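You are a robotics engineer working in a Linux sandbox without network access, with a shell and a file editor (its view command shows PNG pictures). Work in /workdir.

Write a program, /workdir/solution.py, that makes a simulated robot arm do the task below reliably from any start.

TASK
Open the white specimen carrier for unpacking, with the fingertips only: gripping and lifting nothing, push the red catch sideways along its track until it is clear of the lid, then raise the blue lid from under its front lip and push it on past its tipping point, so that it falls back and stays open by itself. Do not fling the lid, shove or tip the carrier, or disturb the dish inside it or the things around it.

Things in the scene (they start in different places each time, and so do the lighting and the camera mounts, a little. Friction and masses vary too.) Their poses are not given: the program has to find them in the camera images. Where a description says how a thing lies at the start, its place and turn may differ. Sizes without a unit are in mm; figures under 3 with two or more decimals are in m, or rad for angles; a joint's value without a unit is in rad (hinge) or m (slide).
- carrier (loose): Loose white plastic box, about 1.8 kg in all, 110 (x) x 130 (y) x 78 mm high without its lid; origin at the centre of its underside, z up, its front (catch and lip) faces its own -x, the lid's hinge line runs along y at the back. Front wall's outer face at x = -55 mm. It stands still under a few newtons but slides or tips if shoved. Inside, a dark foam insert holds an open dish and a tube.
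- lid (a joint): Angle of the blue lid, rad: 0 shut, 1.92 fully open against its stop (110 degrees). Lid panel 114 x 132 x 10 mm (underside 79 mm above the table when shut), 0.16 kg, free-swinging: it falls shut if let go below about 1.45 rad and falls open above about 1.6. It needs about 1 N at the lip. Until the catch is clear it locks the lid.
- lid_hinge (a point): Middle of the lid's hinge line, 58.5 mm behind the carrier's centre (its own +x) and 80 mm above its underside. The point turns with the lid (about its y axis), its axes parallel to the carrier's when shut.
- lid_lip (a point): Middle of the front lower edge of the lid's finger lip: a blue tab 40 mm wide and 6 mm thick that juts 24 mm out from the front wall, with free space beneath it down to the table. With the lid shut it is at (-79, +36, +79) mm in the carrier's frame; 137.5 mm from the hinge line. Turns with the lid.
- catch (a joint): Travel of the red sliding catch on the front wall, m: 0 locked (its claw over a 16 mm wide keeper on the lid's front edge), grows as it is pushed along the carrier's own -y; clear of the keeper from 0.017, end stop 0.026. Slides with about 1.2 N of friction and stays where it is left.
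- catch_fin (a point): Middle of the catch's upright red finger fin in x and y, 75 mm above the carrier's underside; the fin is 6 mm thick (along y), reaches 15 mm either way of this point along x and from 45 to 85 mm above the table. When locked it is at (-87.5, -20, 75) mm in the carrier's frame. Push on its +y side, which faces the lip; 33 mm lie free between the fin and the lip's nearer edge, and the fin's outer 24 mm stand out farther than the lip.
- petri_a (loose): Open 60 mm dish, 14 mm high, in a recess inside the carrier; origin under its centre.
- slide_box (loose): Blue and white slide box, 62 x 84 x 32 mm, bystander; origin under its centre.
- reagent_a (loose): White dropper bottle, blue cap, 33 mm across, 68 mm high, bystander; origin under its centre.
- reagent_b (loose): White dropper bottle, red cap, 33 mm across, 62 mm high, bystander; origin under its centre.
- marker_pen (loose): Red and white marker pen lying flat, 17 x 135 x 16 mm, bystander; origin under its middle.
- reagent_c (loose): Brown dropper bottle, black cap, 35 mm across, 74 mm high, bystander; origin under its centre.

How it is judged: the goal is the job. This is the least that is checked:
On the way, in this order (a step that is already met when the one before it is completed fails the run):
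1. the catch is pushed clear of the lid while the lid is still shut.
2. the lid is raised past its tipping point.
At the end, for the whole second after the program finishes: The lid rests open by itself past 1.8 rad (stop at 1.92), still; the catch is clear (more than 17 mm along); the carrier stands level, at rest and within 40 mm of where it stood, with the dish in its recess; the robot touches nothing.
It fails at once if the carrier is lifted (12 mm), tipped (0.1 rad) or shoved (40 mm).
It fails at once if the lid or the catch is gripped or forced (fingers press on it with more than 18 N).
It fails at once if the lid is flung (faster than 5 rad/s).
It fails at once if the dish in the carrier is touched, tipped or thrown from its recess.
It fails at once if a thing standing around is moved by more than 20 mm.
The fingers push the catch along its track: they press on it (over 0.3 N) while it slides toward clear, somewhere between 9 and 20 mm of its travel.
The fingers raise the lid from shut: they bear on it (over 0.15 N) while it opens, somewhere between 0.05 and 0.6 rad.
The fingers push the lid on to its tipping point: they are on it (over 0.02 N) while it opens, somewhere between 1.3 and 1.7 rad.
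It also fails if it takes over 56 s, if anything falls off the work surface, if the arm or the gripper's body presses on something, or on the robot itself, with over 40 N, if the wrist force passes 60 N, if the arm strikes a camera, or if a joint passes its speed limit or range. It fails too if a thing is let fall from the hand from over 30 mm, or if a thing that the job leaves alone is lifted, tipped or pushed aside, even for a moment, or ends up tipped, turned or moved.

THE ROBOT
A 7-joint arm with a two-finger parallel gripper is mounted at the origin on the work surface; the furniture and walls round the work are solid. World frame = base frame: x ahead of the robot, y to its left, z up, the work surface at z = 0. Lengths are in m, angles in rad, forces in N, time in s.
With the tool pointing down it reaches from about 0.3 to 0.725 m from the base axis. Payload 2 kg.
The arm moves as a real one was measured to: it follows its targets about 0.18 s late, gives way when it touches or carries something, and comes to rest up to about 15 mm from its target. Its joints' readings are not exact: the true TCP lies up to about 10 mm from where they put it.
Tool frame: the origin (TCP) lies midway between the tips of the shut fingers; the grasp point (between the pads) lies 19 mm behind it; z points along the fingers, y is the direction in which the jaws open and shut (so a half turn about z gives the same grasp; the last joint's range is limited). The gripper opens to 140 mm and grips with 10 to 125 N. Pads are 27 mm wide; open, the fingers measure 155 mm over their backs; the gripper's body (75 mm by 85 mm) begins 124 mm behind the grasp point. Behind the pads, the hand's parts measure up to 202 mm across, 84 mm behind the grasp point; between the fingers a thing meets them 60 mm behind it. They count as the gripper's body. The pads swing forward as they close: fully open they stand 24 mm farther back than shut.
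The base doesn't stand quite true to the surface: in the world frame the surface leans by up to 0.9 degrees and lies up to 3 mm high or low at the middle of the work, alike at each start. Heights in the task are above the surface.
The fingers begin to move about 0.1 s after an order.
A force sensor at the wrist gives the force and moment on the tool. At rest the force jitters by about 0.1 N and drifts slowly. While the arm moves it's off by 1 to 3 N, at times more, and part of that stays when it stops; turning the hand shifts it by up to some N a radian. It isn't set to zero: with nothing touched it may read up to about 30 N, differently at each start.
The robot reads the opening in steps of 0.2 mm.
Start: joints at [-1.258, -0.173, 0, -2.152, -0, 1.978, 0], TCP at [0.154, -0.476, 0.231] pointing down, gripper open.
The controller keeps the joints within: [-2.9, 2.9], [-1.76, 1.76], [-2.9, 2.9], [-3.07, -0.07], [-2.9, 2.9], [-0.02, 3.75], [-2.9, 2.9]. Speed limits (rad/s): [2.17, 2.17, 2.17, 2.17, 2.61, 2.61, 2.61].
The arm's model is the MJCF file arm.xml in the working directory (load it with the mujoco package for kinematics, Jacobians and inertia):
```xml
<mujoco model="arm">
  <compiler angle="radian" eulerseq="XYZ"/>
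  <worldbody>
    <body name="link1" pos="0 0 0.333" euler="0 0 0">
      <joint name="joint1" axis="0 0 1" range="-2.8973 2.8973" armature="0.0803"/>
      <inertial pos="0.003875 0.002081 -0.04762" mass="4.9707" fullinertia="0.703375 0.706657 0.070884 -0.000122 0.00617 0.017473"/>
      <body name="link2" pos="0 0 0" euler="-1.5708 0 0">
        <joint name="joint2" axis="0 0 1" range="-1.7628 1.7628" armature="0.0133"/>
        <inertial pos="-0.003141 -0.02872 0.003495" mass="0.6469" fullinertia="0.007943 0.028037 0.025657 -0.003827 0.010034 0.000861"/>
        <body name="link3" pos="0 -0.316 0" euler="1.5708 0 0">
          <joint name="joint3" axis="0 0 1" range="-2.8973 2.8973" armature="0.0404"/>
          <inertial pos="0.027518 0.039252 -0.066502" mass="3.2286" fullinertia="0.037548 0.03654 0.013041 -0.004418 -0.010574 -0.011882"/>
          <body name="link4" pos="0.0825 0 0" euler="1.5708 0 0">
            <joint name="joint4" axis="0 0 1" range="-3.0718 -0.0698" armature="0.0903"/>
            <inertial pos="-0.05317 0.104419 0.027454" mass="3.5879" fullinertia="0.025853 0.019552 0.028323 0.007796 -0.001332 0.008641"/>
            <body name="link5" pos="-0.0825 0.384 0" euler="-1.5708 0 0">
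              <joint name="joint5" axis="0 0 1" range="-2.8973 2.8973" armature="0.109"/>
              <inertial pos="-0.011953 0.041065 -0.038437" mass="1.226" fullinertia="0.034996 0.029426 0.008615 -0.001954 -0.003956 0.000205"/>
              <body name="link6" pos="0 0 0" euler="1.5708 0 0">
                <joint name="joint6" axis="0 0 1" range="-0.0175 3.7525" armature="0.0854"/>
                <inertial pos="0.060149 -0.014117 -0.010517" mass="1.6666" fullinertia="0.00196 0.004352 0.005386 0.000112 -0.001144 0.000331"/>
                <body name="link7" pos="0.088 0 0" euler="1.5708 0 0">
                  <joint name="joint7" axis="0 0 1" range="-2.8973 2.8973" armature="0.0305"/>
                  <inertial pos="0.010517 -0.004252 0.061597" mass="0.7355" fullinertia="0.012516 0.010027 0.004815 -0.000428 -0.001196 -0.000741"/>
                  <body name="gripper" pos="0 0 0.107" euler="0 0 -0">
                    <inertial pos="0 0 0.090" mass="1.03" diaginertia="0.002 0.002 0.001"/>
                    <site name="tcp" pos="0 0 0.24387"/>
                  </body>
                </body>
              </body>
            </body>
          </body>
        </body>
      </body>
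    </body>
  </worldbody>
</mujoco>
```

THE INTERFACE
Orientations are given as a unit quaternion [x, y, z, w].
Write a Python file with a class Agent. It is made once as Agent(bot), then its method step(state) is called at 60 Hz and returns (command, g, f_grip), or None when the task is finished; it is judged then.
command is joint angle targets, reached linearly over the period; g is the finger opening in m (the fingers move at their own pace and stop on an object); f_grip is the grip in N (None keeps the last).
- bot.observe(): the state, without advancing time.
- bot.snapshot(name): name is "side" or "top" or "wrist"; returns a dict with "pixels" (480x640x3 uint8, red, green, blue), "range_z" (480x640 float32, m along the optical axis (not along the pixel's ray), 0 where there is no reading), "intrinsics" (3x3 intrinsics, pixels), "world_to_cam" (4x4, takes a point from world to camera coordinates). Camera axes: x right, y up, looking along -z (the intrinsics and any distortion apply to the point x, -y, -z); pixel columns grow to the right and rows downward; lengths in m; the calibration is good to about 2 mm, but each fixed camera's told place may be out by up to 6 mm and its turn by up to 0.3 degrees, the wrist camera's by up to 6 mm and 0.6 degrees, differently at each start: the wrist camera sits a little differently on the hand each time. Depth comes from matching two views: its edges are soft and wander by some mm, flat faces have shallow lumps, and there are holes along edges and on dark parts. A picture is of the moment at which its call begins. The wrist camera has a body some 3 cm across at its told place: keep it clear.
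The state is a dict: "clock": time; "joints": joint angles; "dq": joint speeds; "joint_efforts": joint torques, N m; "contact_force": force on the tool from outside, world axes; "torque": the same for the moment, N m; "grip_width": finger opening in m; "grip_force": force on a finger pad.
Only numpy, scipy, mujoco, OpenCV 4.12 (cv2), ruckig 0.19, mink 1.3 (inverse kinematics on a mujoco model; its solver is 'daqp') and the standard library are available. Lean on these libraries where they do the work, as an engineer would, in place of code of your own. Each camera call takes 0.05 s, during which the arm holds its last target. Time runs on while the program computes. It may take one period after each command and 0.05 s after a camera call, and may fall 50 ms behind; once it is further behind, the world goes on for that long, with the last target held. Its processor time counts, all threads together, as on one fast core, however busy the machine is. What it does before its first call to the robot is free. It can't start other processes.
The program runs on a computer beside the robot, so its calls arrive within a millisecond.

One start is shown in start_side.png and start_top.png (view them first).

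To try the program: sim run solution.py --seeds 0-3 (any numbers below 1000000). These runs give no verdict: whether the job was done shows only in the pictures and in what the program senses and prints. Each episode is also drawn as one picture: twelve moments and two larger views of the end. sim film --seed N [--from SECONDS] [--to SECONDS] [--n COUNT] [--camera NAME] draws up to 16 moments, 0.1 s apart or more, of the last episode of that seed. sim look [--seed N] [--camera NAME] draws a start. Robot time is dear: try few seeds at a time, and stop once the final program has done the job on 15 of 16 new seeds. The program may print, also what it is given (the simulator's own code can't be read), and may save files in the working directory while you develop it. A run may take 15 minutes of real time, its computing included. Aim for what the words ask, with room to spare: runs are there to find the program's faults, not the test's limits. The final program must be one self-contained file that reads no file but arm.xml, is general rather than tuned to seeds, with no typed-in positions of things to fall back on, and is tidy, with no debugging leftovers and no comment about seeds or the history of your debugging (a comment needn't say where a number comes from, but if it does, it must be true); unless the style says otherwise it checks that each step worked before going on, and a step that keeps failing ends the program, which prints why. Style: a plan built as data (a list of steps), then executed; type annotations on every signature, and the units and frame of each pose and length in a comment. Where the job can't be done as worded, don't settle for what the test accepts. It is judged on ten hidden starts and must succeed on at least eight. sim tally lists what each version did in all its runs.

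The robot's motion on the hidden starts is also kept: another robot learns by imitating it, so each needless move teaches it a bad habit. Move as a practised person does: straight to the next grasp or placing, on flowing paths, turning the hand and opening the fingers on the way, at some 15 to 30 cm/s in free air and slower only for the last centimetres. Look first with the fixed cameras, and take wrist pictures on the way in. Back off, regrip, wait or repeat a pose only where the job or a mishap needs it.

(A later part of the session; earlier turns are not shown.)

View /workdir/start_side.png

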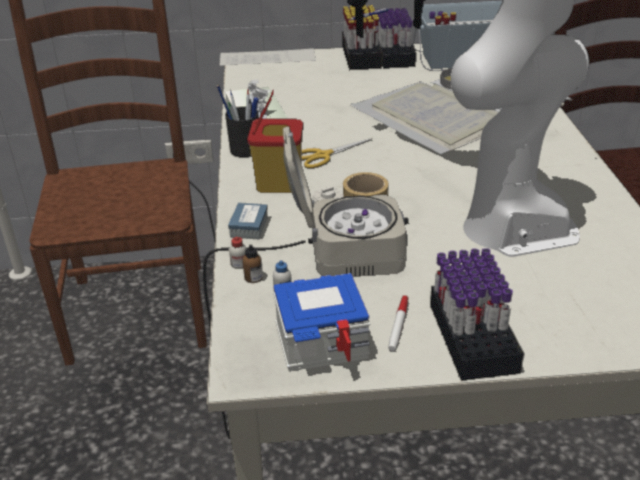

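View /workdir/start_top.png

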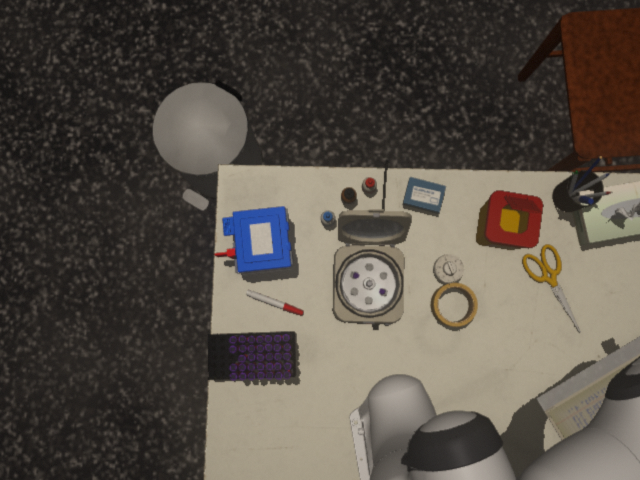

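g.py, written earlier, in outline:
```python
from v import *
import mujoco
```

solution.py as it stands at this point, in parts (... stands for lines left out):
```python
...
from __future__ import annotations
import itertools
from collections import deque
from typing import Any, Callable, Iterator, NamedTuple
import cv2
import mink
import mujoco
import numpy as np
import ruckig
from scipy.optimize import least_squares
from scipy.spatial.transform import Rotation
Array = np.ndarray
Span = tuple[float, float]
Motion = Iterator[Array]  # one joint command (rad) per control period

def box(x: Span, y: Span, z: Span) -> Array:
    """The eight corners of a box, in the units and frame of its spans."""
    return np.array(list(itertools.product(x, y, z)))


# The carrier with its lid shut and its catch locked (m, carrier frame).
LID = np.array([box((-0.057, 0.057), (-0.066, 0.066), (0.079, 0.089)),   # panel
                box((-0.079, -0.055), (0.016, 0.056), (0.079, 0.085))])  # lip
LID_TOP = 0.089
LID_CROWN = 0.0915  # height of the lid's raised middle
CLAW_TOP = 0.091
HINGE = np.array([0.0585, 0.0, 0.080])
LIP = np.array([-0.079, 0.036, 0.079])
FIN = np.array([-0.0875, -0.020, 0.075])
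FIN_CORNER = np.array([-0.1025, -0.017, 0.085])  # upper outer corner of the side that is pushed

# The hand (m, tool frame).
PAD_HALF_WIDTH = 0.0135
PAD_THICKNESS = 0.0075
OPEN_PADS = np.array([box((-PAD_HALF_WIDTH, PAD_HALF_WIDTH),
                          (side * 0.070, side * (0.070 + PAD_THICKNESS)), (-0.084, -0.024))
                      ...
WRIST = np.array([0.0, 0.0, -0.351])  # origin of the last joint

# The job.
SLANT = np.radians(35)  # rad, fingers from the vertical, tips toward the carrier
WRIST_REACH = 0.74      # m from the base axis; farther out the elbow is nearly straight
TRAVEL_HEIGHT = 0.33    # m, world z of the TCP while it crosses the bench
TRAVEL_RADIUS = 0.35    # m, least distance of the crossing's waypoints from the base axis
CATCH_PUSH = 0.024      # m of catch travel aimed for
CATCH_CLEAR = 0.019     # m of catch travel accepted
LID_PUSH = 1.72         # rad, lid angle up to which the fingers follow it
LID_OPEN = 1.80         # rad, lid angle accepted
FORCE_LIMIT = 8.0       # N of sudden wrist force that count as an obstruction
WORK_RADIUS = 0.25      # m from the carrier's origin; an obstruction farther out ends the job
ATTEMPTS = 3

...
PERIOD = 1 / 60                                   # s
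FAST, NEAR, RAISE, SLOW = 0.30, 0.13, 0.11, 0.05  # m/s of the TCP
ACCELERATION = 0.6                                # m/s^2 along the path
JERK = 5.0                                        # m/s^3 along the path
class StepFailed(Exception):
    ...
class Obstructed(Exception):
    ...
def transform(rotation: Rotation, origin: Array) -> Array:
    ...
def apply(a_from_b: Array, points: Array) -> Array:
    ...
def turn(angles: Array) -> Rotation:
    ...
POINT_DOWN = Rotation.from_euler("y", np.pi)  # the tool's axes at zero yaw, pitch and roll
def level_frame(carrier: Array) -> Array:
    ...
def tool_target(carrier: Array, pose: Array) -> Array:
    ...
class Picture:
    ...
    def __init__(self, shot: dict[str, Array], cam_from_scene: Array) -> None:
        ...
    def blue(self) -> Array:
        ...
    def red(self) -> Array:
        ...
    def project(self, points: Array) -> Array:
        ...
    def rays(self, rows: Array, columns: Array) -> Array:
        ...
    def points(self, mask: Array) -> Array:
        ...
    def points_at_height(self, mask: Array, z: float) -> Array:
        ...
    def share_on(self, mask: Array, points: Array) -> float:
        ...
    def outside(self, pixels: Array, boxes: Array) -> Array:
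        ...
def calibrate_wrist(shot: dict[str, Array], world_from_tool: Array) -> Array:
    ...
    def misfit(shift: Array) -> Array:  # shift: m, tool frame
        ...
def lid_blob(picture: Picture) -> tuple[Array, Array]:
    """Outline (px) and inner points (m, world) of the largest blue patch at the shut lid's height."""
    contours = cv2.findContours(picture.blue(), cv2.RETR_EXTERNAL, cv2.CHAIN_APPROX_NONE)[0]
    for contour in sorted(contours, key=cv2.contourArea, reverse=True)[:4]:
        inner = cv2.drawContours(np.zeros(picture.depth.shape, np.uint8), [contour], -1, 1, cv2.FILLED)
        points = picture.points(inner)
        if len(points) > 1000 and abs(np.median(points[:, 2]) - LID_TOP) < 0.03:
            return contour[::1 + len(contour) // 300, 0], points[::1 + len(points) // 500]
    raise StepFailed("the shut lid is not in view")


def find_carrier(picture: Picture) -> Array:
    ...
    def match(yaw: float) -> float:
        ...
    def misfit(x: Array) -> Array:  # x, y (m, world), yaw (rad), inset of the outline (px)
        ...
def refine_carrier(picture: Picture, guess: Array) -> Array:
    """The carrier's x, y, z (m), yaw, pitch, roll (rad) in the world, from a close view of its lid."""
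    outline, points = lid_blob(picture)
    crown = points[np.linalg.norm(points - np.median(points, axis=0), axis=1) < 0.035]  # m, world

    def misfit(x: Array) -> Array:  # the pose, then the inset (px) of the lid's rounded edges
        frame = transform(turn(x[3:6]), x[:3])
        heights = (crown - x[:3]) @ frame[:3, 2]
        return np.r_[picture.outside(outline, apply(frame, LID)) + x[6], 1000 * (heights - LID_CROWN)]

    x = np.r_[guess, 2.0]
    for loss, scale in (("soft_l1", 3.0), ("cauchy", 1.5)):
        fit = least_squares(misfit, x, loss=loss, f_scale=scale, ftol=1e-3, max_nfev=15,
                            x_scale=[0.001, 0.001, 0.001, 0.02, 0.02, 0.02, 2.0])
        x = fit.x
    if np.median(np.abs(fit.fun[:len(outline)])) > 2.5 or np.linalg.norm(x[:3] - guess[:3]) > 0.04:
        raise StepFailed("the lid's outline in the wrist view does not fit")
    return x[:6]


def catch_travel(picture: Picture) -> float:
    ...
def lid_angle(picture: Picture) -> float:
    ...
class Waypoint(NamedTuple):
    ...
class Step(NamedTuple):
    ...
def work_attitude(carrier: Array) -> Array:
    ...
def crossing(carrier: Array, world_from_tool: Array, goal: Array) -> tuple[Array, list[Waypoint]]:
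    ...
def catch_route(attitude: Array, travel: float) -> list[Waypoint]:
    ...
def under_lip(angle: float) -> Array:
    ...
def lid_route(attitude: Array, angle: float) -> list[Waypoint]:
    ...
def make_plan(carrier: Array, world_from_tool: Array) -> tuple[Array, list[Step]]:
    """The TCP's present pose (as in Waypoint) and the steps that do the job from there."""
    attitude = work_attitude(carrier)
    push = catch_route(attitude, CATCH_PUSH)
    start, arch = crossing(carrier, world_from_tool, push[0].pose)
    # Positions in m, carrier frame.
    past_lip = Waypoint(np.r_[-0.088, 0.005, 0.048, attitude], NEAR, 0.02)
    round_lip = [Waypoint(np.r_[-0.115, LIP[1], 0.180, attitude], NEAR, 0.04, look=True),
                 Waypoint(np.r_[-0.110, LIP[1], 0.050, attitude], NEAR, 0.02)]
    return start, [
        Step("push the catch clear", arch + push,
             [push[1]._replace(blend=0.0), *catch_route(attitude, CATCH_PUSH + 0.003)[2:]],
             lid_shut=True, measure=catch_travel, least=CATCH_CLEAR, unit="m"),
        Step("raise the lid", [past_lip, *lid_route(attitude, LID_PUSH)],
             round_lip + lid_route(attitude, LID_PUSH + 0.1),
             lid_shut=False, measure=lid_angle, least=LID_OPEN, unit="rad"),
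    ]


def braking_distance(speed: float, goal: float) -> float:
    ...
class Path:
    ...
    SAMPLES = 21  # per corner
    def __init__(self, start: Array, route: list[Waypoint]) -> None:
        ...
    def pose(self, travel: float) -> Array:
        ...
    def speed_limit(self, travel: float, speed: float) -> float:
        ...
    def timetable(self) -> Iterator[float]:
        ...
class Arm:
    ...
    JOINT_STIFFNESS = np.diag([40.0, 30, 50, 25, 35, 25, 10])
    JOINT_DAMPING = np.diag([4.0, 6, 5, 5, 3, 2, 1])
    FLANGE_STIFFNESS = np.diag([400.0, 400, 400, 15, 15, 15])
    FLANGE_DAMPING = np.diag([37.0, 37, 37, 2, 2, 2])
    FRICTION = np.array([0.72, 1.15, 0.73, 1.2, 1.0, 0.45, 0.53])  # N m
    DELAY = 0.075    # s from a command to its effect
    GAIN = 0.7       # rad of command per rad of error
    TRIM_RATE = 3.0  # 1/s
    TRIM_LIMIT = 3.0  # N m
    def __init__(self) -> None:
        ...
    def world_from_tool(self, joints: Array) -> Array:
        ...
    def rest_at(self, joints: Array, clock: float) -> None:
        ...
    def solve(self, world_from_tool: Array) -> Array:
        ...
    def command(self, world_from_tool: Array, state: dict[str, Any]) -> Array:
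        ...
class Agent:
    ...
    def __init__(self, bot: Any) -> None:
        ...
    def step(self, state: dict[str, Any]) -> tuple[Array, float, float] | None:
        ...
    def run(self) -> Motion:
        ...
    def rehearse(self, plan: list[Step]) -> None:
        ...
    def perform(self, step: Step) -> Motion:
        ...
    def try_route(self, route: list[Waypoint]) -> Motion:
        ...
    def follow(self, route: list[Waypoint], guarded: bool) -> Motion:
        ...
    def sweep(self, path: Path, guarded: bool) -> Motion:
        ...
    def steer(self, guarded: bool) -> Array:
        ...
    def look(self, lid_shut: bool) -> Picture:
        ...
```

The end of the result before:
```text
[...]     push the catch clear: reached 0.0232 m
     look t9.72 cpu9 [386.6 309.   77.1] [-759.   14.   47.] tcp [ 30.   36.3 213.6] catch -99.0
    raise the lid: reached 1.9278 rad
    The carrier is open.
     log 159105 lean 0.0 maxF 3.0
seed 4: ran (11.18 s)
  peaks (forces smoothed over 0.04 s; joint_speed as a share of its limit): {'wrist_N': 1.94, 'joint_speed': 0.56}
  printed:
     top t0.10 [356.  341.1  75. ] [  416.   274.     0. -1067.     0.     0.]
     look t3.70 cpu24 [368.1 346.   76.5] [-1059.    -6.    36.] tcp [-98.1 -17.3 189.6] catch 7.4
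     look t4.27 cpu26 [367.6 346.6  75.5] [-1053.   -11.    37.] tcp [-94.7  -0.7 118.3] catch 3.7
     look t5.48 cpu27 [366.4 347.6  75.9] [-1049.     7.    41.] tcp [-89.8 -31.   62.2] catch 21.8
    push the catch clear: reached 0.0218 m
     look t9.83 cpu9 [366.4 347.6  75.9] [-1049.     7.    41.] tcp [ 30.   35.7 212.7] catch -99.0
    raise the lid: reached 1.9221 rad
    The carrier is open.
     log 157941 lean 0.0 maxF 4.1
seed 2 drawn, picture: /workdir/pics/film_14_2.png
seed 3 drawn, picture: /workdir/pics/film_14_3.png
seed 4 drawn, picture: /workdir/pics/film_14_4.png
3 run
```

```bash
cd /workdir; cat > rp.py <<'E'
import sys,time
from g import *
import solution as S
np.set_printoptions(precision=1,suppress=True,linewidth=190)
ims=[]
for k in sys.argv[1:]:
    log,pics=pickle.load(open(f'd/run{k}.pk','rb'));t=pics[0][2];c=S.find_carrier(S.Picture(t,t['world_to_cam']));C=S.calibrate_wrist(pics[1][2],fk(pics[1][1]['joints']))
    for n,st,p in pics[2:5]:
        P=S.Picture(p,C@np.linalg.inv(fk(st['joints'])));c=S.refine_carrier(P,c);F=S.transform(S.turn(c[3:]),c[:3]);print(k,S.apply(F,S.FIN)*1e3,c[3:]*1e3,round(1e3*S.catch_travel(S.Picture(p,P.cam_from_scene@F)),1))
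    im=p['pixels'].copy()
    for b in P.project(S.apply(F,S.LID)):cv2.polylines(im,[np.int32(cv2.convexHull(b.astype('f4')).round())],True,(0,255,0),1)
    ims.append(im[:360])
cv2.imwrite('d/a.png',np.vstack([np.hstack(ims[:2]),np.hstack(ims[2:4])])[...,::-1])
E
python rp.py 159082 159105 157941 166338
```

View /workdir/d/a.png

```text
159082 [461.4 332.5  79.2] [-1684.9    17.4    49.1] 1.7
159082 [458.5 333.   78.4] [-1678.2    19.4    44.8] 1.6
159082 [456.7 336.6  75.1] [-1684.3     8.    121.5] 8.2
159105 [393.2 309.3  76.6] [-769.9  -23.4   40.4] 6.4
159105 [389.9 309.2  75.7] [-768.   -16.2   39. ] 0.9
159105 [386.3 308.4  77.6] [-759.2   13.9   47.2] 23.2
157941 [372.  347.4  76.5] [-1059.1    -5.6    35.8] 7.4
157941 [369.2 347.   74.9] [-1053.1   -11.4    36.5] 3.7
157941 [365.9 347.3  76.3] [-1049.1     6.8    40.6] 21.8
166338 [418.9 398.4  77.7] [-1400.2    -2.1    44.9] 3.9
166338 [415.8 398.8  77. ] [-1395.1    -1.4    41.4] 3.5
166338 [413.7 398.5  77.2] [-1395.6     0.6    44.3] 22.7
```

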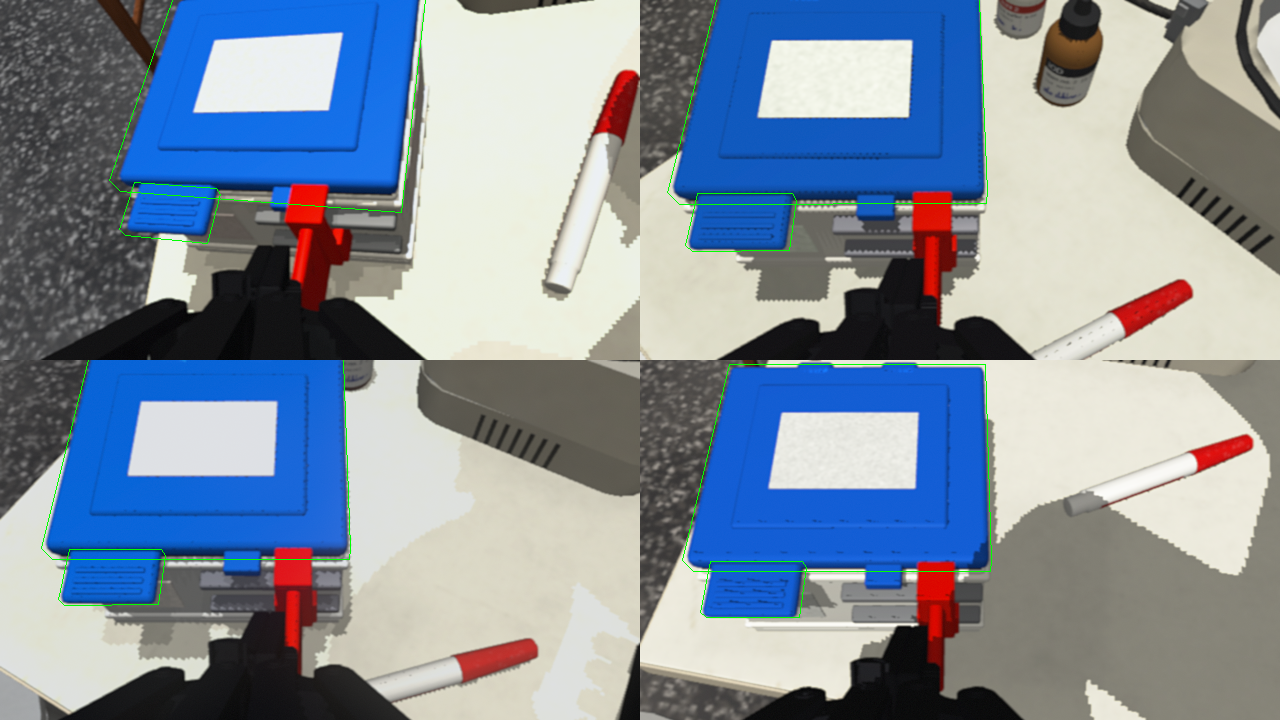

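```bash
cd /workdir; python - <<'E'
s=open('solution.py').read()
def r(a,b):
    global s
    assert s.count(a)==1,a
    s=s.replace(a,b)
r('''LID = np.array([box((-0.057, 0.057), (-0.066, 0.066), (0.079, 0.089)),   # panel
                box((-0.079, -0.055), (0.016, 0.056), (0.079, 0.085))])  # lip''',
'''LID = np.array([box((-0.0555, 0.0555), (-0.065, 0.065), (0.079, 0.089)),  # panel, less its rounding
                box((-0.079, -0.050), (0.016, 0.056), (0.079, 0.085))])   # lip''')
r('''            return contour[::1 + len(contour) // 300, 0], points[::1 + len(points) // 500]
''','''            outline = contour[::1 + len(contour) // 300, 0]
            uncut = np.all((outline > 0) & (outline < np.array(inner.shape[::-1]) - 1), axis=1)
            return outline[uncut], points[::1 + len(points) // 500]
''')
r('''    crown = points[np.linalg.norm(points - np.median(points, axis=0), axis=1) < 0.035]  # m, world

    def misfit(x: Array) -> Array:  # the pose, then the inset (px) of the lid's rounded edges
''','''
    def misfit(x: Array, crown: Array) -> Array:  # x: the pose, then the inset of the outline (px)
''')
r('''    x = np.r_[guess, 2.0]
''','''    x = np.r_[guess, 1.0]
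''')
r('''        fit = least_squares(misfit, x, loss=loss, f_scale=scale, ftol=1e-3, max_nfev=15,
''','''        local = turn(x[3:6]).inv().apply(points - x[:3])  # m, carrier frame
        crown = points[np.all(np.abs(local[:, :2]) < [0.034, 0.042], axis=1)]
        fit = least_squares(misfit, x, args=(crown,), loss=loss, f_scale=scale, ftol=1e-3, max_nfev=15,
''')
open('solution.py','w').write(s)
E
python rp.py 159082 159105 157941 166338 166189 156612
```

View /workdir/d/a.png

```text
159082 [461.6 332.7  78.9] [-1686.3    14.7    45. ] 1.9
159082 [458.5 333.2  77.8] [-1679.6    13.5    43.3] 1.5
159082 [456.4 333.5  77.6] [-1679.6    15.     41.5] 10.9
159105 [393.1 309.3  76.2] [-768.6  -25.4   44.2] 6.2
159105 [390.  309.4  75.6] [-770.8  -17.6   39. ] 1.1
159105 [387.6 308.   76.1] [-768.7   -8.8   37.9] 23.7
157941 [372.  347.2  76.2] [-1058.1    -6.9    42.2] 7.2
157941 [369.3 347.1  74.7] [-1055.8   -14.2    35.8] 3.9
157941 [366.8 346.4  75.2] [-1052.7    -7.     35.1] 22.0
166338 [418.7 398.3  77. ] [-1398.8    -8.5    45.7] 3.8
166338 [416.  398.9  76.6] [-1397.1    -4.8    42.6] 3.5
166338 [413.6 398.5  77. ] [-1394.5    -0.5    46.2] 22.5
166189 [434.  364.4  75.7] [-1659.5     6.3    53. ] 3.2
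166189 [431.3 365.4  74.9] [-1660.6    -0.5    45.5] 3.5
166189 [428.5 365.9  75.8] [-1658.5     6.1    45.4] 22.8
156612 [409.2 373.3  77.2] [-1058.4   -15.4    44. ] 2.3
156612 [406.4 373.2  75.9] [-1054.7   -14.5    48.2] 0.0
156612 [403.9 372.9  76.8] [-1055.8    -5.4    40.8] 24.6
```

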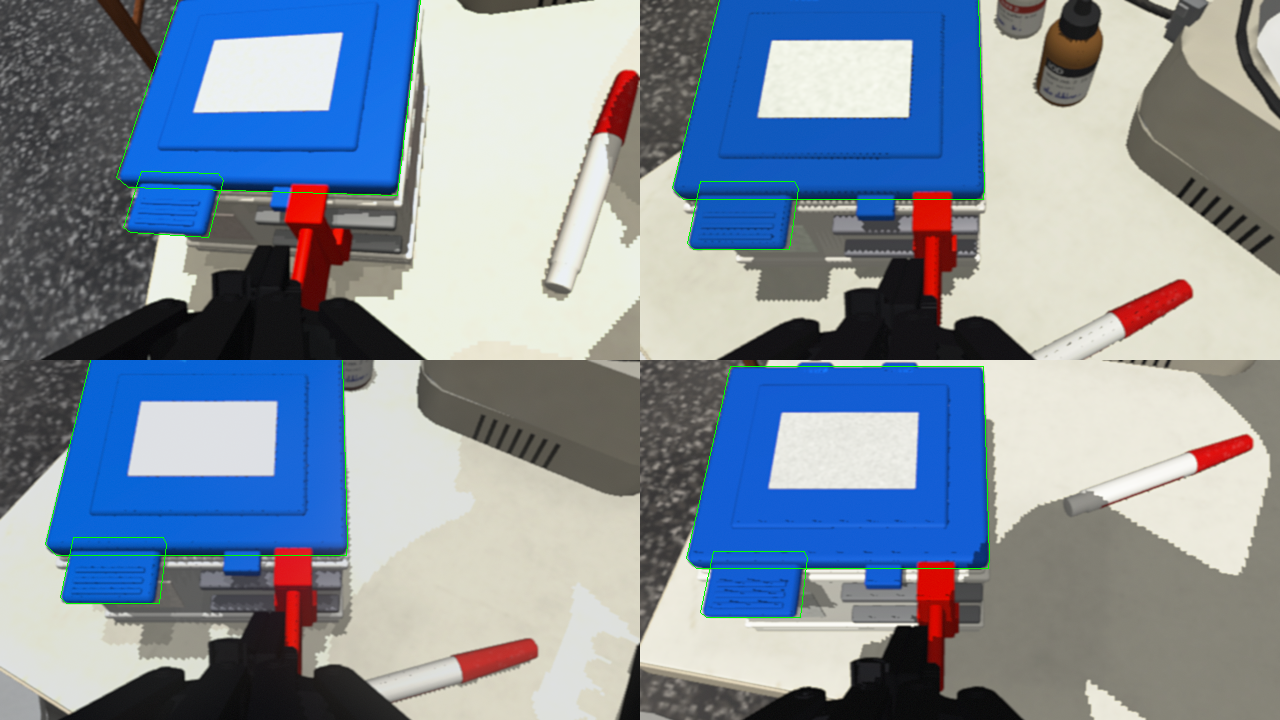

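```bash
cd /workdir; cat solution.py tail.txt > fault.py; echo 'CATCH_PUSH=0.045' >> fault.py; sim run fault.py --seeds 6; sed -n '/^class Agent/,$p' solution.py; awk 'length>105' solution.py
```

```text
seed 6: ran (11.87 s)
  peaks (forces smoothed over 0.04 s; joint_speed as a share of its limit): {'wrist_N': 5.67, 'joint_speed': 0.63}
  printed:
     top t0.10 [306.5 315.9  75. ] [ 380.  265.    0. -827.    0.    0.]
     look t3.58 cpu41 [312.7 326.1  74.2] [-826.  -15.   34.] tcp [-94.3 -16.6 191.7] catch 5.2
     look t4.15 cpu37 [312.5 326.4  73.9] [-826.  -12.   34.] tcp [-95.1  -1.1 117.4] catch 0.2
     look t6.03 cpu41 [297.6 314.3  73.2] [-687.  -11.   35.] tcp [-89.9 -34.3  62.8] catch 25.7
    push the catch clear: reached 0.0257 m
     look t10.52 cpu12 [297.6 314.3  73.2] [-687.  -11.   35.] tcp [ 29.8  35.3 213.1] catch -99.0
    raise the lid: reached 1.8952 rad
    The carrier is open.
     log 135976 lean 0.0 maxF 6.1
seed 6 drawn, picture: /workdir/pics/film_15_6.png
1 run
class Agent:
    """Finds the carrier, builds the plan and carries it out, one command per call of step()."""

    def __init__(self, bot: Any) -> None:
        cv2.setNumThreads(1)
        self.bot = bot
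        self.arm = Arm()
        self.state: dict[str, Any] = {}
        self.cam_from_tool = np.eye(4)
        # Carrier poses: x, y, z (m), yaw, pitch, roll (rad) in the world. The latest estimate eases
        # through two lags into the one that is steered by, so that a correction never jerks the arm.
        self.carrier, self.easing, self.steering = np.zeros((3, 6))
        self.pose = np.zeros(6)           # wanted TCP pose, as in Waypoint
        self.passed: list[Waypoint] = []  # the waypoints passed in this attempt
        self.idle_force = np.zeros(3)     # N, world: the wrist sensor's slowly changing offset
        self.force = np.zeros(3)          # N, world: the smoothed force beyond that offset
        self.motion = self.run()

    def step(self, state: dict[str, Any]) -> tuple[Array, float, float] | None:
        self.state = state
        try:
            command = next(self.motion, None)
        except (StepFailed, Obstructed) as failure:
            print(f"Stopped: {failure}.")
            return None
        return None if command is None else (command, 0.0, 20.0)  # fingers shut (m), lightly (N)

    def run(self) -> Motion:
        world_from_tool = self.arm.world_from_tool(self.state["joints"])
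        top = self.bot.snapshot("top")
        self.carrier = self.easing = self.steering = find_carrier(Picture(top, top["world_to_cam"]))
        self.cam_from_tool = calibrate_wrist(self.bot.snapshot("wrist"), world_from_tool)
        self.pose, plan = make_plan(self.carrier, world_from_tool)
        self.rehearse(plan)
        self.state = self.bot.observe()
        self.arm.rest_at(self.state["joints"], self.state["clock"])
        self.idle_force = np.array(self.state["contact_force"])
        for step in plan:
            yield from self.perform(step)
        print("The carrier is open.")

    def rehearse(self, plan: list[Step]) -> None:
        """Fail before moving if the arm cannot follow the whole plan."""
        self.arm.rest_at(self.state["joints"], self.state["clock"])
        path = Path(self.pose, [waypoint for step in plan for waypoint in step.route])
        for travel in np.arange(0, path.length, 0.025):
            self.arm.solve(tool_target(self.carrier, path.pose(travel)))

    def perform(self, step: Step) -> Motion:
        """Carry out a step and check its effect, trying again if it falls short."""
        for attempt in range(ATTEMPTS):
            try:
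                yield from self.try_route(step.retry if attempt else step.route)
                effect = step.measure(self.look(step.lid_shut))
                if effect < step.least:
                    raise StepFailed(f"it reached only {effect:.3f} {step.unit}")
                print(f"{step.name}: reached {effect:.4f} {step.unit}")
                return
            except StepFailed as failure:
                print(f"{step.name}, attempt {attempt + 1}: {failure}")
        raise StepFailed(f"could not {step.name} in {ATTEMPTS} attempts")

    def try_route(self, route: list[Waypoint]) -> Motion:
        """Follow a route. If obstructed, retrace its slow part, which lets a half-raised lid down."""
        self.passed = [Waypoint(self.pose, SLOW)]
        try:
            yield from self.follow(route, guarded=True)
        except Obstructed as obstruction:
            if np.linalg.norm(self.pose[:3]) > WORK_RADIUS:
                raise
            print(f"Backing off: {obstruction}.")
            self.arm.trim[:] = 0
            way_back = [waypoint._replace(speed=SLOW, look=False) for waypoint in reversed(self.passed)
                        if np.linalg.norm(waypoint.pose[:3]) <= WORK_RADIUS]
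            yield from self.follow(way_back, guarded=False)

    def follow(self, route: list[Waypoint], guarded: bool) -> Motion:
        """Flow along the route, coming to rest only at waypoints that have no blend."""
        stroke: list[Waypoint] = []
        for waypoint in route:
            stroke.append(waypoint)
            if waypoint.blend == 0 or waypoint is route[-1]:
                yield from self.sweep(Path(self.pose, stroke), guarded)
                stroke = []
        for _ in range(round(Arm.DELAY / PERIOD)):
            yield self.steer(guarded)

    def sweep(self, path: Path, guarded: bool) -> Motion:
        """Move from rest to rest along a path; if guarded, fail on meeting an obstruction."""
        timetable = list(path.timetable())
        ahead = deque(zip(path.marks, path.route))
        begun = self.state["clock"]
        while (tick := round((self.state["clock"] - begun) / PERIOD)) < len(timetable):
            self.pose = path.pose(timetable[tick])
            yield self.steer(guarded)
            while ahead and ahead[0][0] <= timetable[tick]:
                self.passed.append(ahead.popleft()[1])
                if self.passed[-1].look:
                    self.look(lid_shut=True)

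    def steer(self, guarded: bool) -> Array:
        """The joint command (rad) for the wanted pose."""
        self.force += 0.4 * (self.state["contact_force"] - self.idle_force - self.force)
        self.idle_force += self.force * PERIOD / 2.0
        if guarded and np.linalg.norm(self.force) > FORCE_LIMIT:
            raise Obstructed(f"the hand met {np.linalg.norm(self.force):.0f} N of resistance")
        self.easing = self.easing + 0.14 * (self.carrier - self.easing)
        self.steering = self.steering + 0.14 * (self.easing - self.steering)
        return self.arm.command(tool_target(self.steering, self.pose), self.state)

    def look(self, lid_shut: bool) -> Picture:
        """A wrist picture, placed in the carrier frame. A shut lid also renews the carrier's pose."""
        world_from_tool = self.arm.world_from_tool(self.bot.observe()["joints"])
        shot = self.bot.snapshot("wrist")
        tcp = world_from_tool[:3, 3]  # m, world
        if lid_shut:
            picture = Picture(shot, self.cam_from_tool @ np.linalg.inv(world_from_tool))
            seen = refine_carrier(picture, self.carrier)
            # Level the carrier about the TCP, which keeps the TCP where it was seen on the carrier.
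            seen[:3] += tcp - apply(level_frame(seen), turn(seen[3:]).inv().apply(tcp - seen[:3]))
            self.carrier = seen
        carrier_from_tool = transform(
            turn(self.carrier[3:]).inv() * Rotation.from_matrix(world_from_tool[:3, :3]),
            apply(np.linalg.inv(level_frame(self.carrier)), tcp))
        self.state = self.bot.observe()
        return Picture(shot, self.cam_from_tool @ np.linalg.inv(carrier_from_tool))
        error = np.array([np.interp(state["clock"] - self.DELAY, times, q) for q in past]) - state["joints"]
```

```bash
cd /workdir; python - <<'E'
s=open('solution.py').read()
def r(a,b):
    global s
    assert s.count(a)==1,a
    s=s.replace(a,b)
r('CATCH_PUSH + 0.003','CATCH_STOP')
r('CATCH_CLEAR = ','CATCH_STOP = 0.026      # m of catch travel at the end stop\nCATCH_CLEAR = ')
r('''        error = np.array([np.interp(state["clock"] - self.DELAY, times, q) for q in past]) - state["joints"]
''','''        due = np.array([np.interp(state["clock"] - self.DELAY, times, angles) for angles in past])
        error = due - state["joints"]
''')
r('FIN = np.array([-0.0875, -0.020, 0.075])','FIN = np.array([-0.0875, -0.020, 0.075])')
open('solution.py','w').write(s)
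E
cat solution.py tail.txt > fault.py; printf 'CATCH_PUSH=0.036\nFORCE_LIMIT=4.0\n' >> fault.py; sim run fault.py --seeds 6; sim run solution.py --seeds 100-107
```

```text
seed 6: ran (11.62 s)
  peaks (forces smoothed over 0.04 s; joint_speed as a share of its limit): {'wrist_N': 3.83, 'joint_speed': 0.63}
  printed:
     top t0.10 [306.5 315.9  75. ] [ 380.  265.    0. -827.    0.    0.]
     look t3.58 cpu30 [312.7 326.1  74.2] [-826.  -15.   34.] tcp [-94.3 -16.6 191.7] catch 5.2
     look t4.15 cpu28 [312.5 326.4  73.9] [-826.  -12.   34.] tcp [-95.1  -1.1 117.4] catch 0.2
     look t5.85 cpu30 [305.2 320.1  73.4] [-753.   -8.   36.] tcp [-90.1 -34.6  62.6] catch 25.5
    push the catch clear: reached 0.0255 m
     look t10.27 cpu9 [305.2 320.1  73.4] [-753.   -8.   36.] tcp [ 29.8  35.3 213.1] catch -99.0
    raise the lid: reached 1.9073 rad
    The carrier is open.
     log 135976 lean 0.0 maxF 4.7
seed 6 drawn, picture: /workdir/pics/film_16_6.png
1 run
seed 100: ran (11.17 s)
  peaks (forces smoothed over 0.04 s; joint_speed as a share of its limit): {'wrist_N': 1.95, 'joint_speed': 0.47}
  printed:
    push the catch clear: reached 0.0228 m
    raise the lid: reached 1.9036 rad
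    The carrier is open.
seed 101: ran (11.08 s)
  peaks (forces smoothed over 0.04 s; joint_speed as a share of its limit): {'wrist_N': 1.75, 'joint_speed': 0.57}
  printed:
    push the catch clear: reached 0.0227 m
    raise the lid: reached 1.9056 rad
    The carrier is open.
seed 102: ran (11.22 s)
  peaks (forces smoothed over 0.04 s; joint_speed as a share of its limit): {'wrist_N': 1.67, 'joint_speed': 0.52}
  printed:
    push the catch clear: reached 0.0225 m
    raise the lid: reached 1.9018 rad
    The carrier is open.
seed 103: ran (11.2 s)
  peaks (forces smoothed over 0.04 s; joint_speed as a share of its limit): {'wrist_N': 1.95, 'joint_speed': 0.56}
  printed:
    push the catch clear: reached 0.0226 m
    raise the lid: reached 1.9026 rad
    The carrier is open.
seed 104: ran (11.13 s)
  peaks (forces smoothed over 0.04 s; joint_speed as a share of its limit): {'wrist_N': 1.71, 'joint_speed': 0.58}
  printed:
    push the catch clear: reached 0.0222 m
    raise the lid: reached 1.9054 rad
    The carrier is open.
seed 105: ran (11.22 s)
  peaks (forces smoothed over 0.04 s; joint_speed as a share of its limit): {'wrist_N': 1.84, 'joint_speed': 0.52}
  printed:
    push the catch clear: reached 0.0222 m
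    raise the lid: reached 1.9056 rad
    The carrier is open.
seed 106: ran (11.12 s)
  peaks (forces smoothed over 0.04 s; joint_speed as a share of its limit): {'wrist_N': 1.69, 'joint_speed': 0.61}
  printed:
    push the catch clear: reached 0.0231 m
    raise the lid: reached 1.9019 rad
    The carrier is open.
seed 107: ran (11.05 s)
  peaks (forces smoothed over 0.04 s; joint_speed as a share of its limit): {'wrist_N': 1.72, 'joint_speed': 0.6}
  printed:
    push the catch clear: reached 0.0220 m
    raise the lid: reached 1.9142 rad
    The carrier is open.
seed 100 drawn, picture: /workdir/pics/film_24_100.png
seed 101 drawn, picture: /workdir/pics/film_24_101.png
seed 102 drawn, picture: /workdir/pics/film_24_102.png
seed 103 drawn, picture: /workdir/pics/film_24_103.png
seed 104 drawn, picture: /workdir/pics/film_24_104.png
seed 105 drawn, picture: /workdir/pics/film_24_105.png
seed 106 drawn, picture: /workdir/pics/film_24_106.png
seed 107 drawn, picture: /workdir/pics/film_24_107.png
8 run
```

```bash
cd /workdir; cp solution.py fault.py; cat >> fault.py <<'E'
_A=Agent
class Agent(_A):
    def step(s,st):
        if 7.2<st['clock']<7.35: st=dict(st,contact_force=st['contact_force']+[0,0,-12])
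        return super().step(st)
E
sim run fault.py --seeds 7; sim run solution.py --seeds 108-115 | grep -v drawn; python - <<'E'
import cv2,glob,numpy as np
for h in(0,1):
    o=[]
    for s in range(100+8*h,108+8*h):
        im=cv2.imread(glob.glob(f'pics/film_*_{s}.png')[0])
        z=lambda a:cv2.resize(a,(390,300),interpolation=cv2.INTER_CUBIC)
        t=np.hstack([z(im[85:185,90:220]),z(im[535:635,990:1120]),cv2.resize(im[780:1020,760:960],(250,300))]);cv2.putText(t,str(s),(5,25),0,.8,(0,255,255),2);o.append(t)
    cv2.imwrite(f'd/e{h}.png',np.vstack([np.hstack(o[i:i+2]) for i in range(0,8,2)]))
E
sim tally
```

View /workdir/d/e0.png

View /workdir/d/e1.png

```text
seed 7: ran (17.9 s)
  peaks (forces smoothed over 0.04 s; joint_speed as a share of its limit): {'wrist_N': 5.34, 'joint_speed': 0.55}
  printed:
    push the catch clear: reached 0.0232 m
    Backing off: the hand met 9 N of resistance.
    raise the lid, attempt 1: it reached only 0.094 rad
    raise the lid: reached 1.9047 rad
    The carrier is open.
seed 7 drawn, picture: /workdir/pics/film_25_7.png
1 run
seed 108: ran (11.32 s)
  peaks (forces smoothed over 0.04 s; joint_speed as a share of its limit): {'wrist_N': 2.17, 'joint_speed': 0.49}
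  printed:
    push the catch clear: reached 0.0230 m
    raise the lid: reached 1.9029 rad
    The carrier is open.
seed 109: ran (11.22 s)
  peaks (forces smoothed over 0.04 s; joint_speed as a share of its limit): {'wrist_N': 1.95, 'joint_speed': 0.5}
  printed:
    push the catch clear: reached 0.0227 m
    raise the lid: reached 1.9022 rad
    The carrier is open.
seed 110: ran (11.02 s)
  peaks (forces smoothed over 0.04 s; joint_speed as a share of its limit): {'wrist_N': 1.85, 'joint_speed': 0.56}
  printed:
    push the catch clear: reached 0.0231 m
    raise the lid: reached 1.9074 rad
    The carrier is open.
seed 111: ran (10.93 s)
  peaks (forces smoothed over 0.04 s; joint_speed as a share of its limit): {'wrist_N': 1.79, 'joint_speed': 0.64}
  printed:
    push the catch clear: reached 0.0230 m
    raise the lid: reached 1.9093 rad
    The carrier is open.
seed 112: ran (11.32 s)
  peaks (forces smoothed over 0.04 s; joint_speed as a share of its limit): {'wrist_N': 1.95, 'joint_speed': 0.51}
  printed:
    push the catch clear: reached 0.0232 m
    raise the lid: reached 1.9049 rad
    The carrier is open.
seed 113: ran (11.2 s)
  peaks (forces smoothed over 0.04 s; joint_speed as a share of its limit): {'wrist_N': 1.91, 'joint_speed': 0.52}
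  printed:
    push the catch clear: reached 0.0224 m
    raise the lid: reached 1.9027 rad
    The carrier is open.
seed 114: ran (11.12 s)
  peaks (forces smoothed over 0.04 s; joint_speed as a share of its limit): {'wrist_N': 1.74, 'joint_speed': 0.6}
  printed:
    push the catch clear: reached 0.0226 m
    raise the lid: reached 1.9010 rad
    The carrier is open.
seed 115: ran (10.95 s)
  peaks (forces smoothed over 0.04 s; joint_speed as a share of its limit): {'wrist_N': 1.79, 'joint_speed': 0.62}
  printed:
    push the catch clear: reached 0.0234 m
    raise the lid: reached 1.9056 rad
    The carrier is open.
8 run
version 1, cap.py: 6 runs, on seeds 0-5; peak wrist force 0 N, highest fall 0 mm, largest shift of a thing to be left alone 0 mm
version 2, probe.py: 2 runs, on seeds 0-1; peak wrist force 37 N, highest fall 718 mm, largest shift of a thing to be left alone 1113 mm
version 3, dbg.py: 2 runs, on seeds 0-1; peak wrist force 3 N, highest fall 0 mm, largest shift of a thing to be left alone 0 mm
version 4, fault.py: 1 runs, on seeds 5; peak wrist force 3 N, highest fall 0 mm, largest shift of a thing to be left alone 0 mm
version 5, dbg.py: 3 runs, on seeds 2-4; peak wrist force 2 N, highest fall 0 mm, largest shift of a thing to be left alone 0 mm
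version 6, fault.py: 1 runs, on seeds 6; peak wrist force 6 N, highest fall 0 mm, largest shift of a thing to be left alone 10 mm
version 7, fault.py: 1 runs, on seeds 6; peak wrist force 4 N, highest fall 0 mm, largest shift of a thing to be left alone 4 mm
version 8, solution.py as it stands: 16 runs, on seeds 100-115; peak wrist force 2 N, highest fall 0 mm, largest shift of a thing to be left alone 0 mm
version 9, fault.py: 1 runs, on seeds 7; peak wrist force 5 N, highest fall 0 mm, largest shift of a thing to be left alone 0 mm
```

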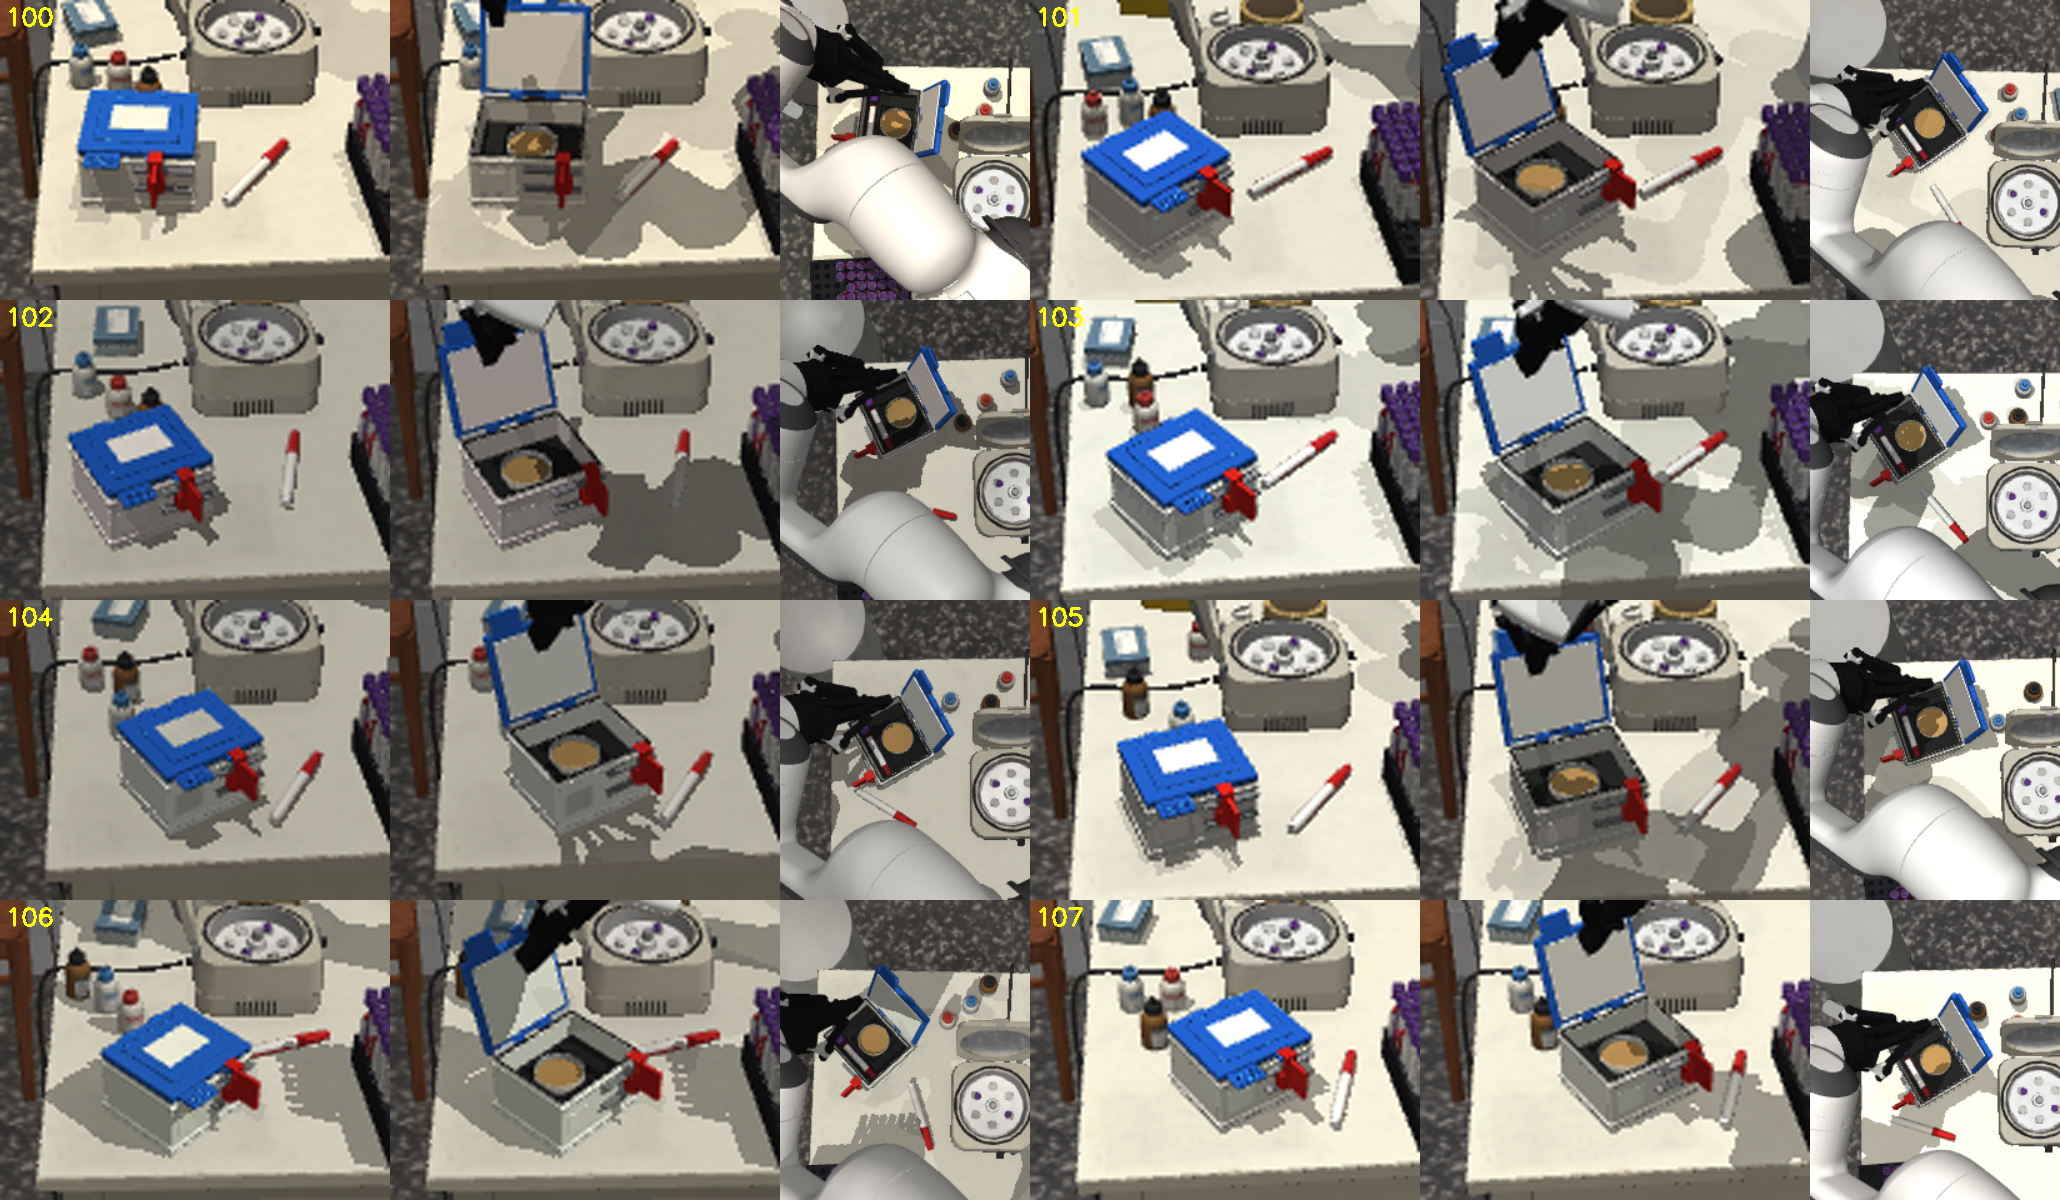

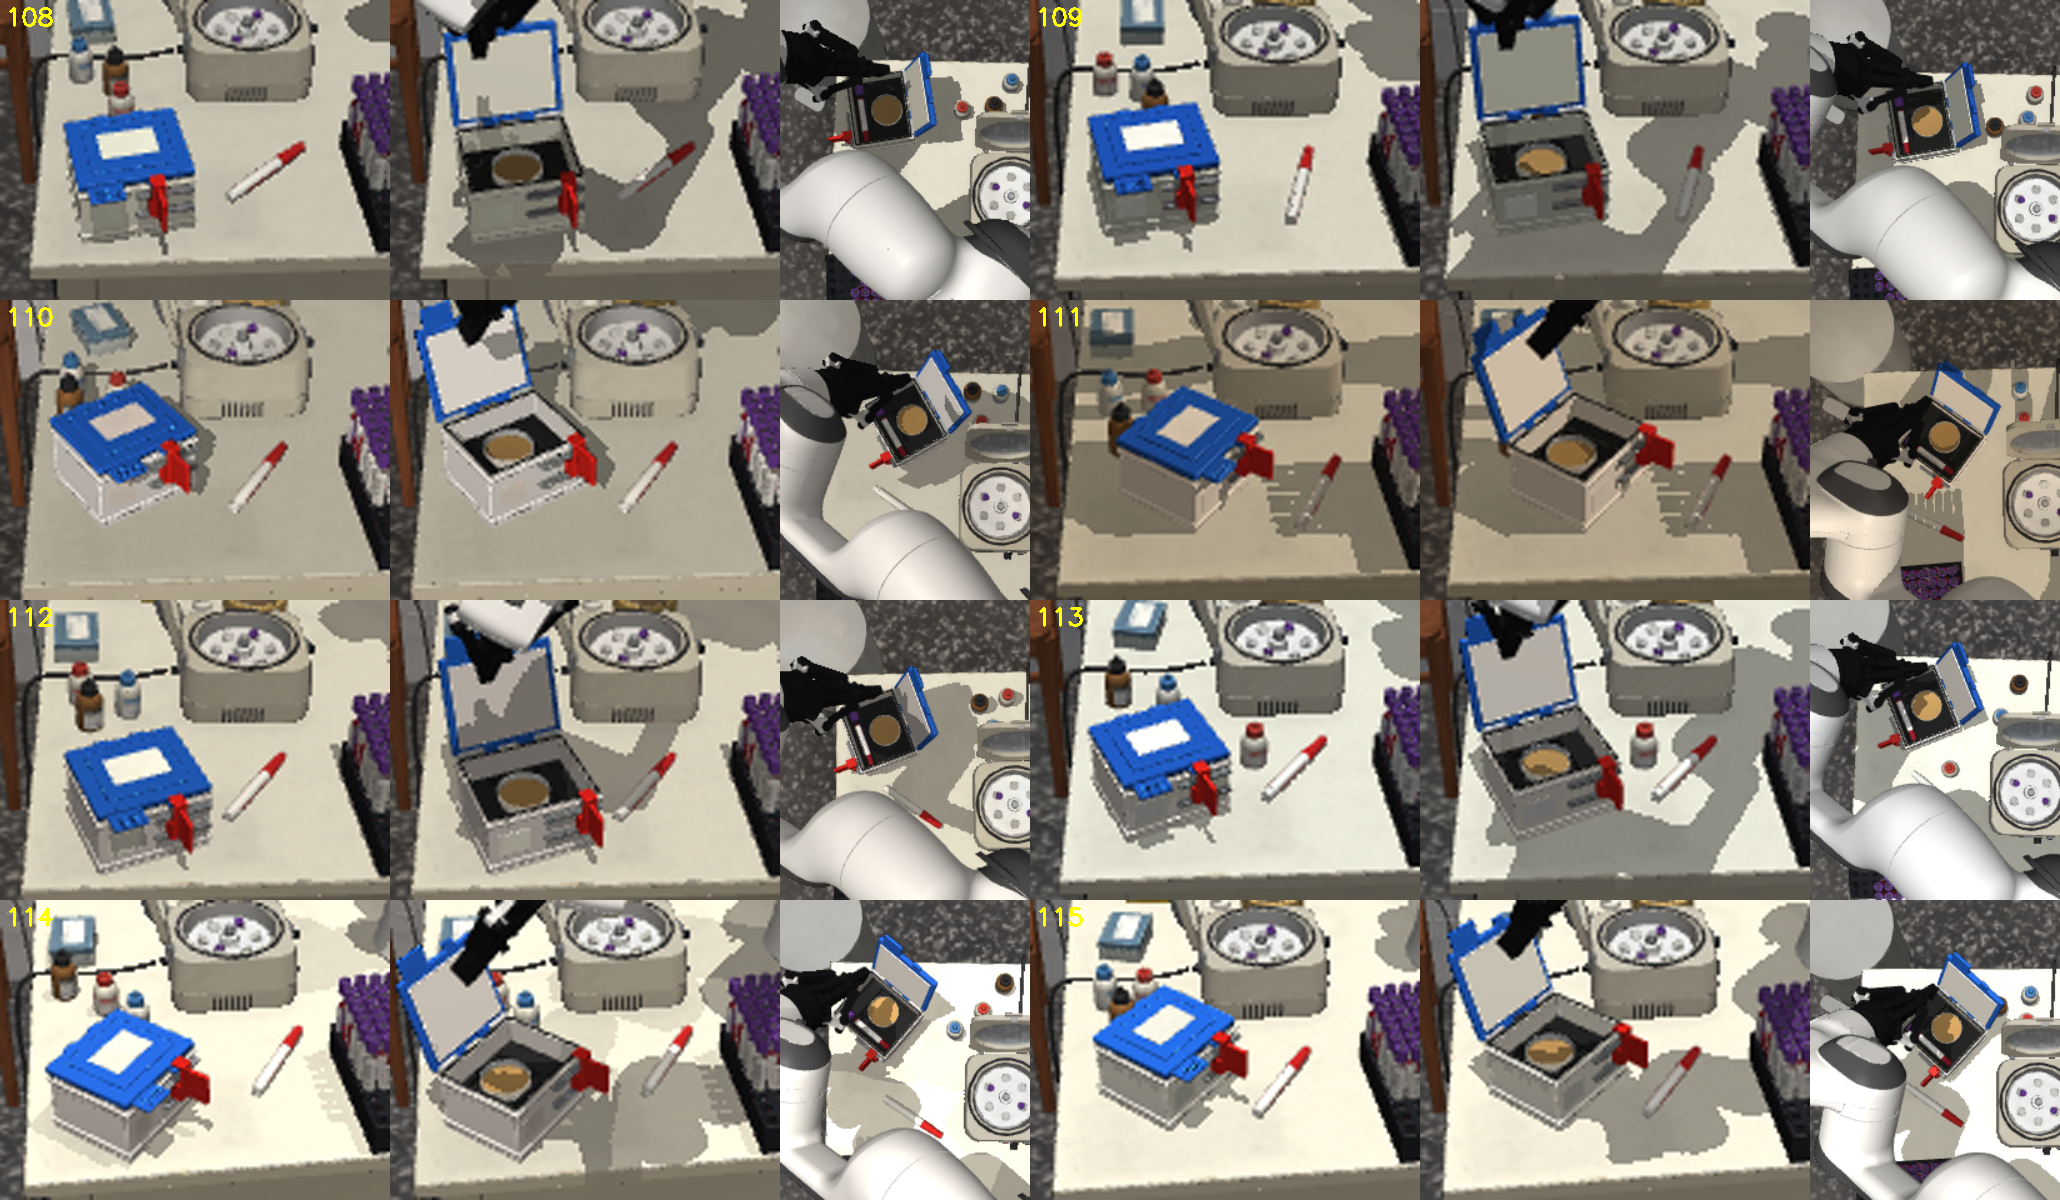

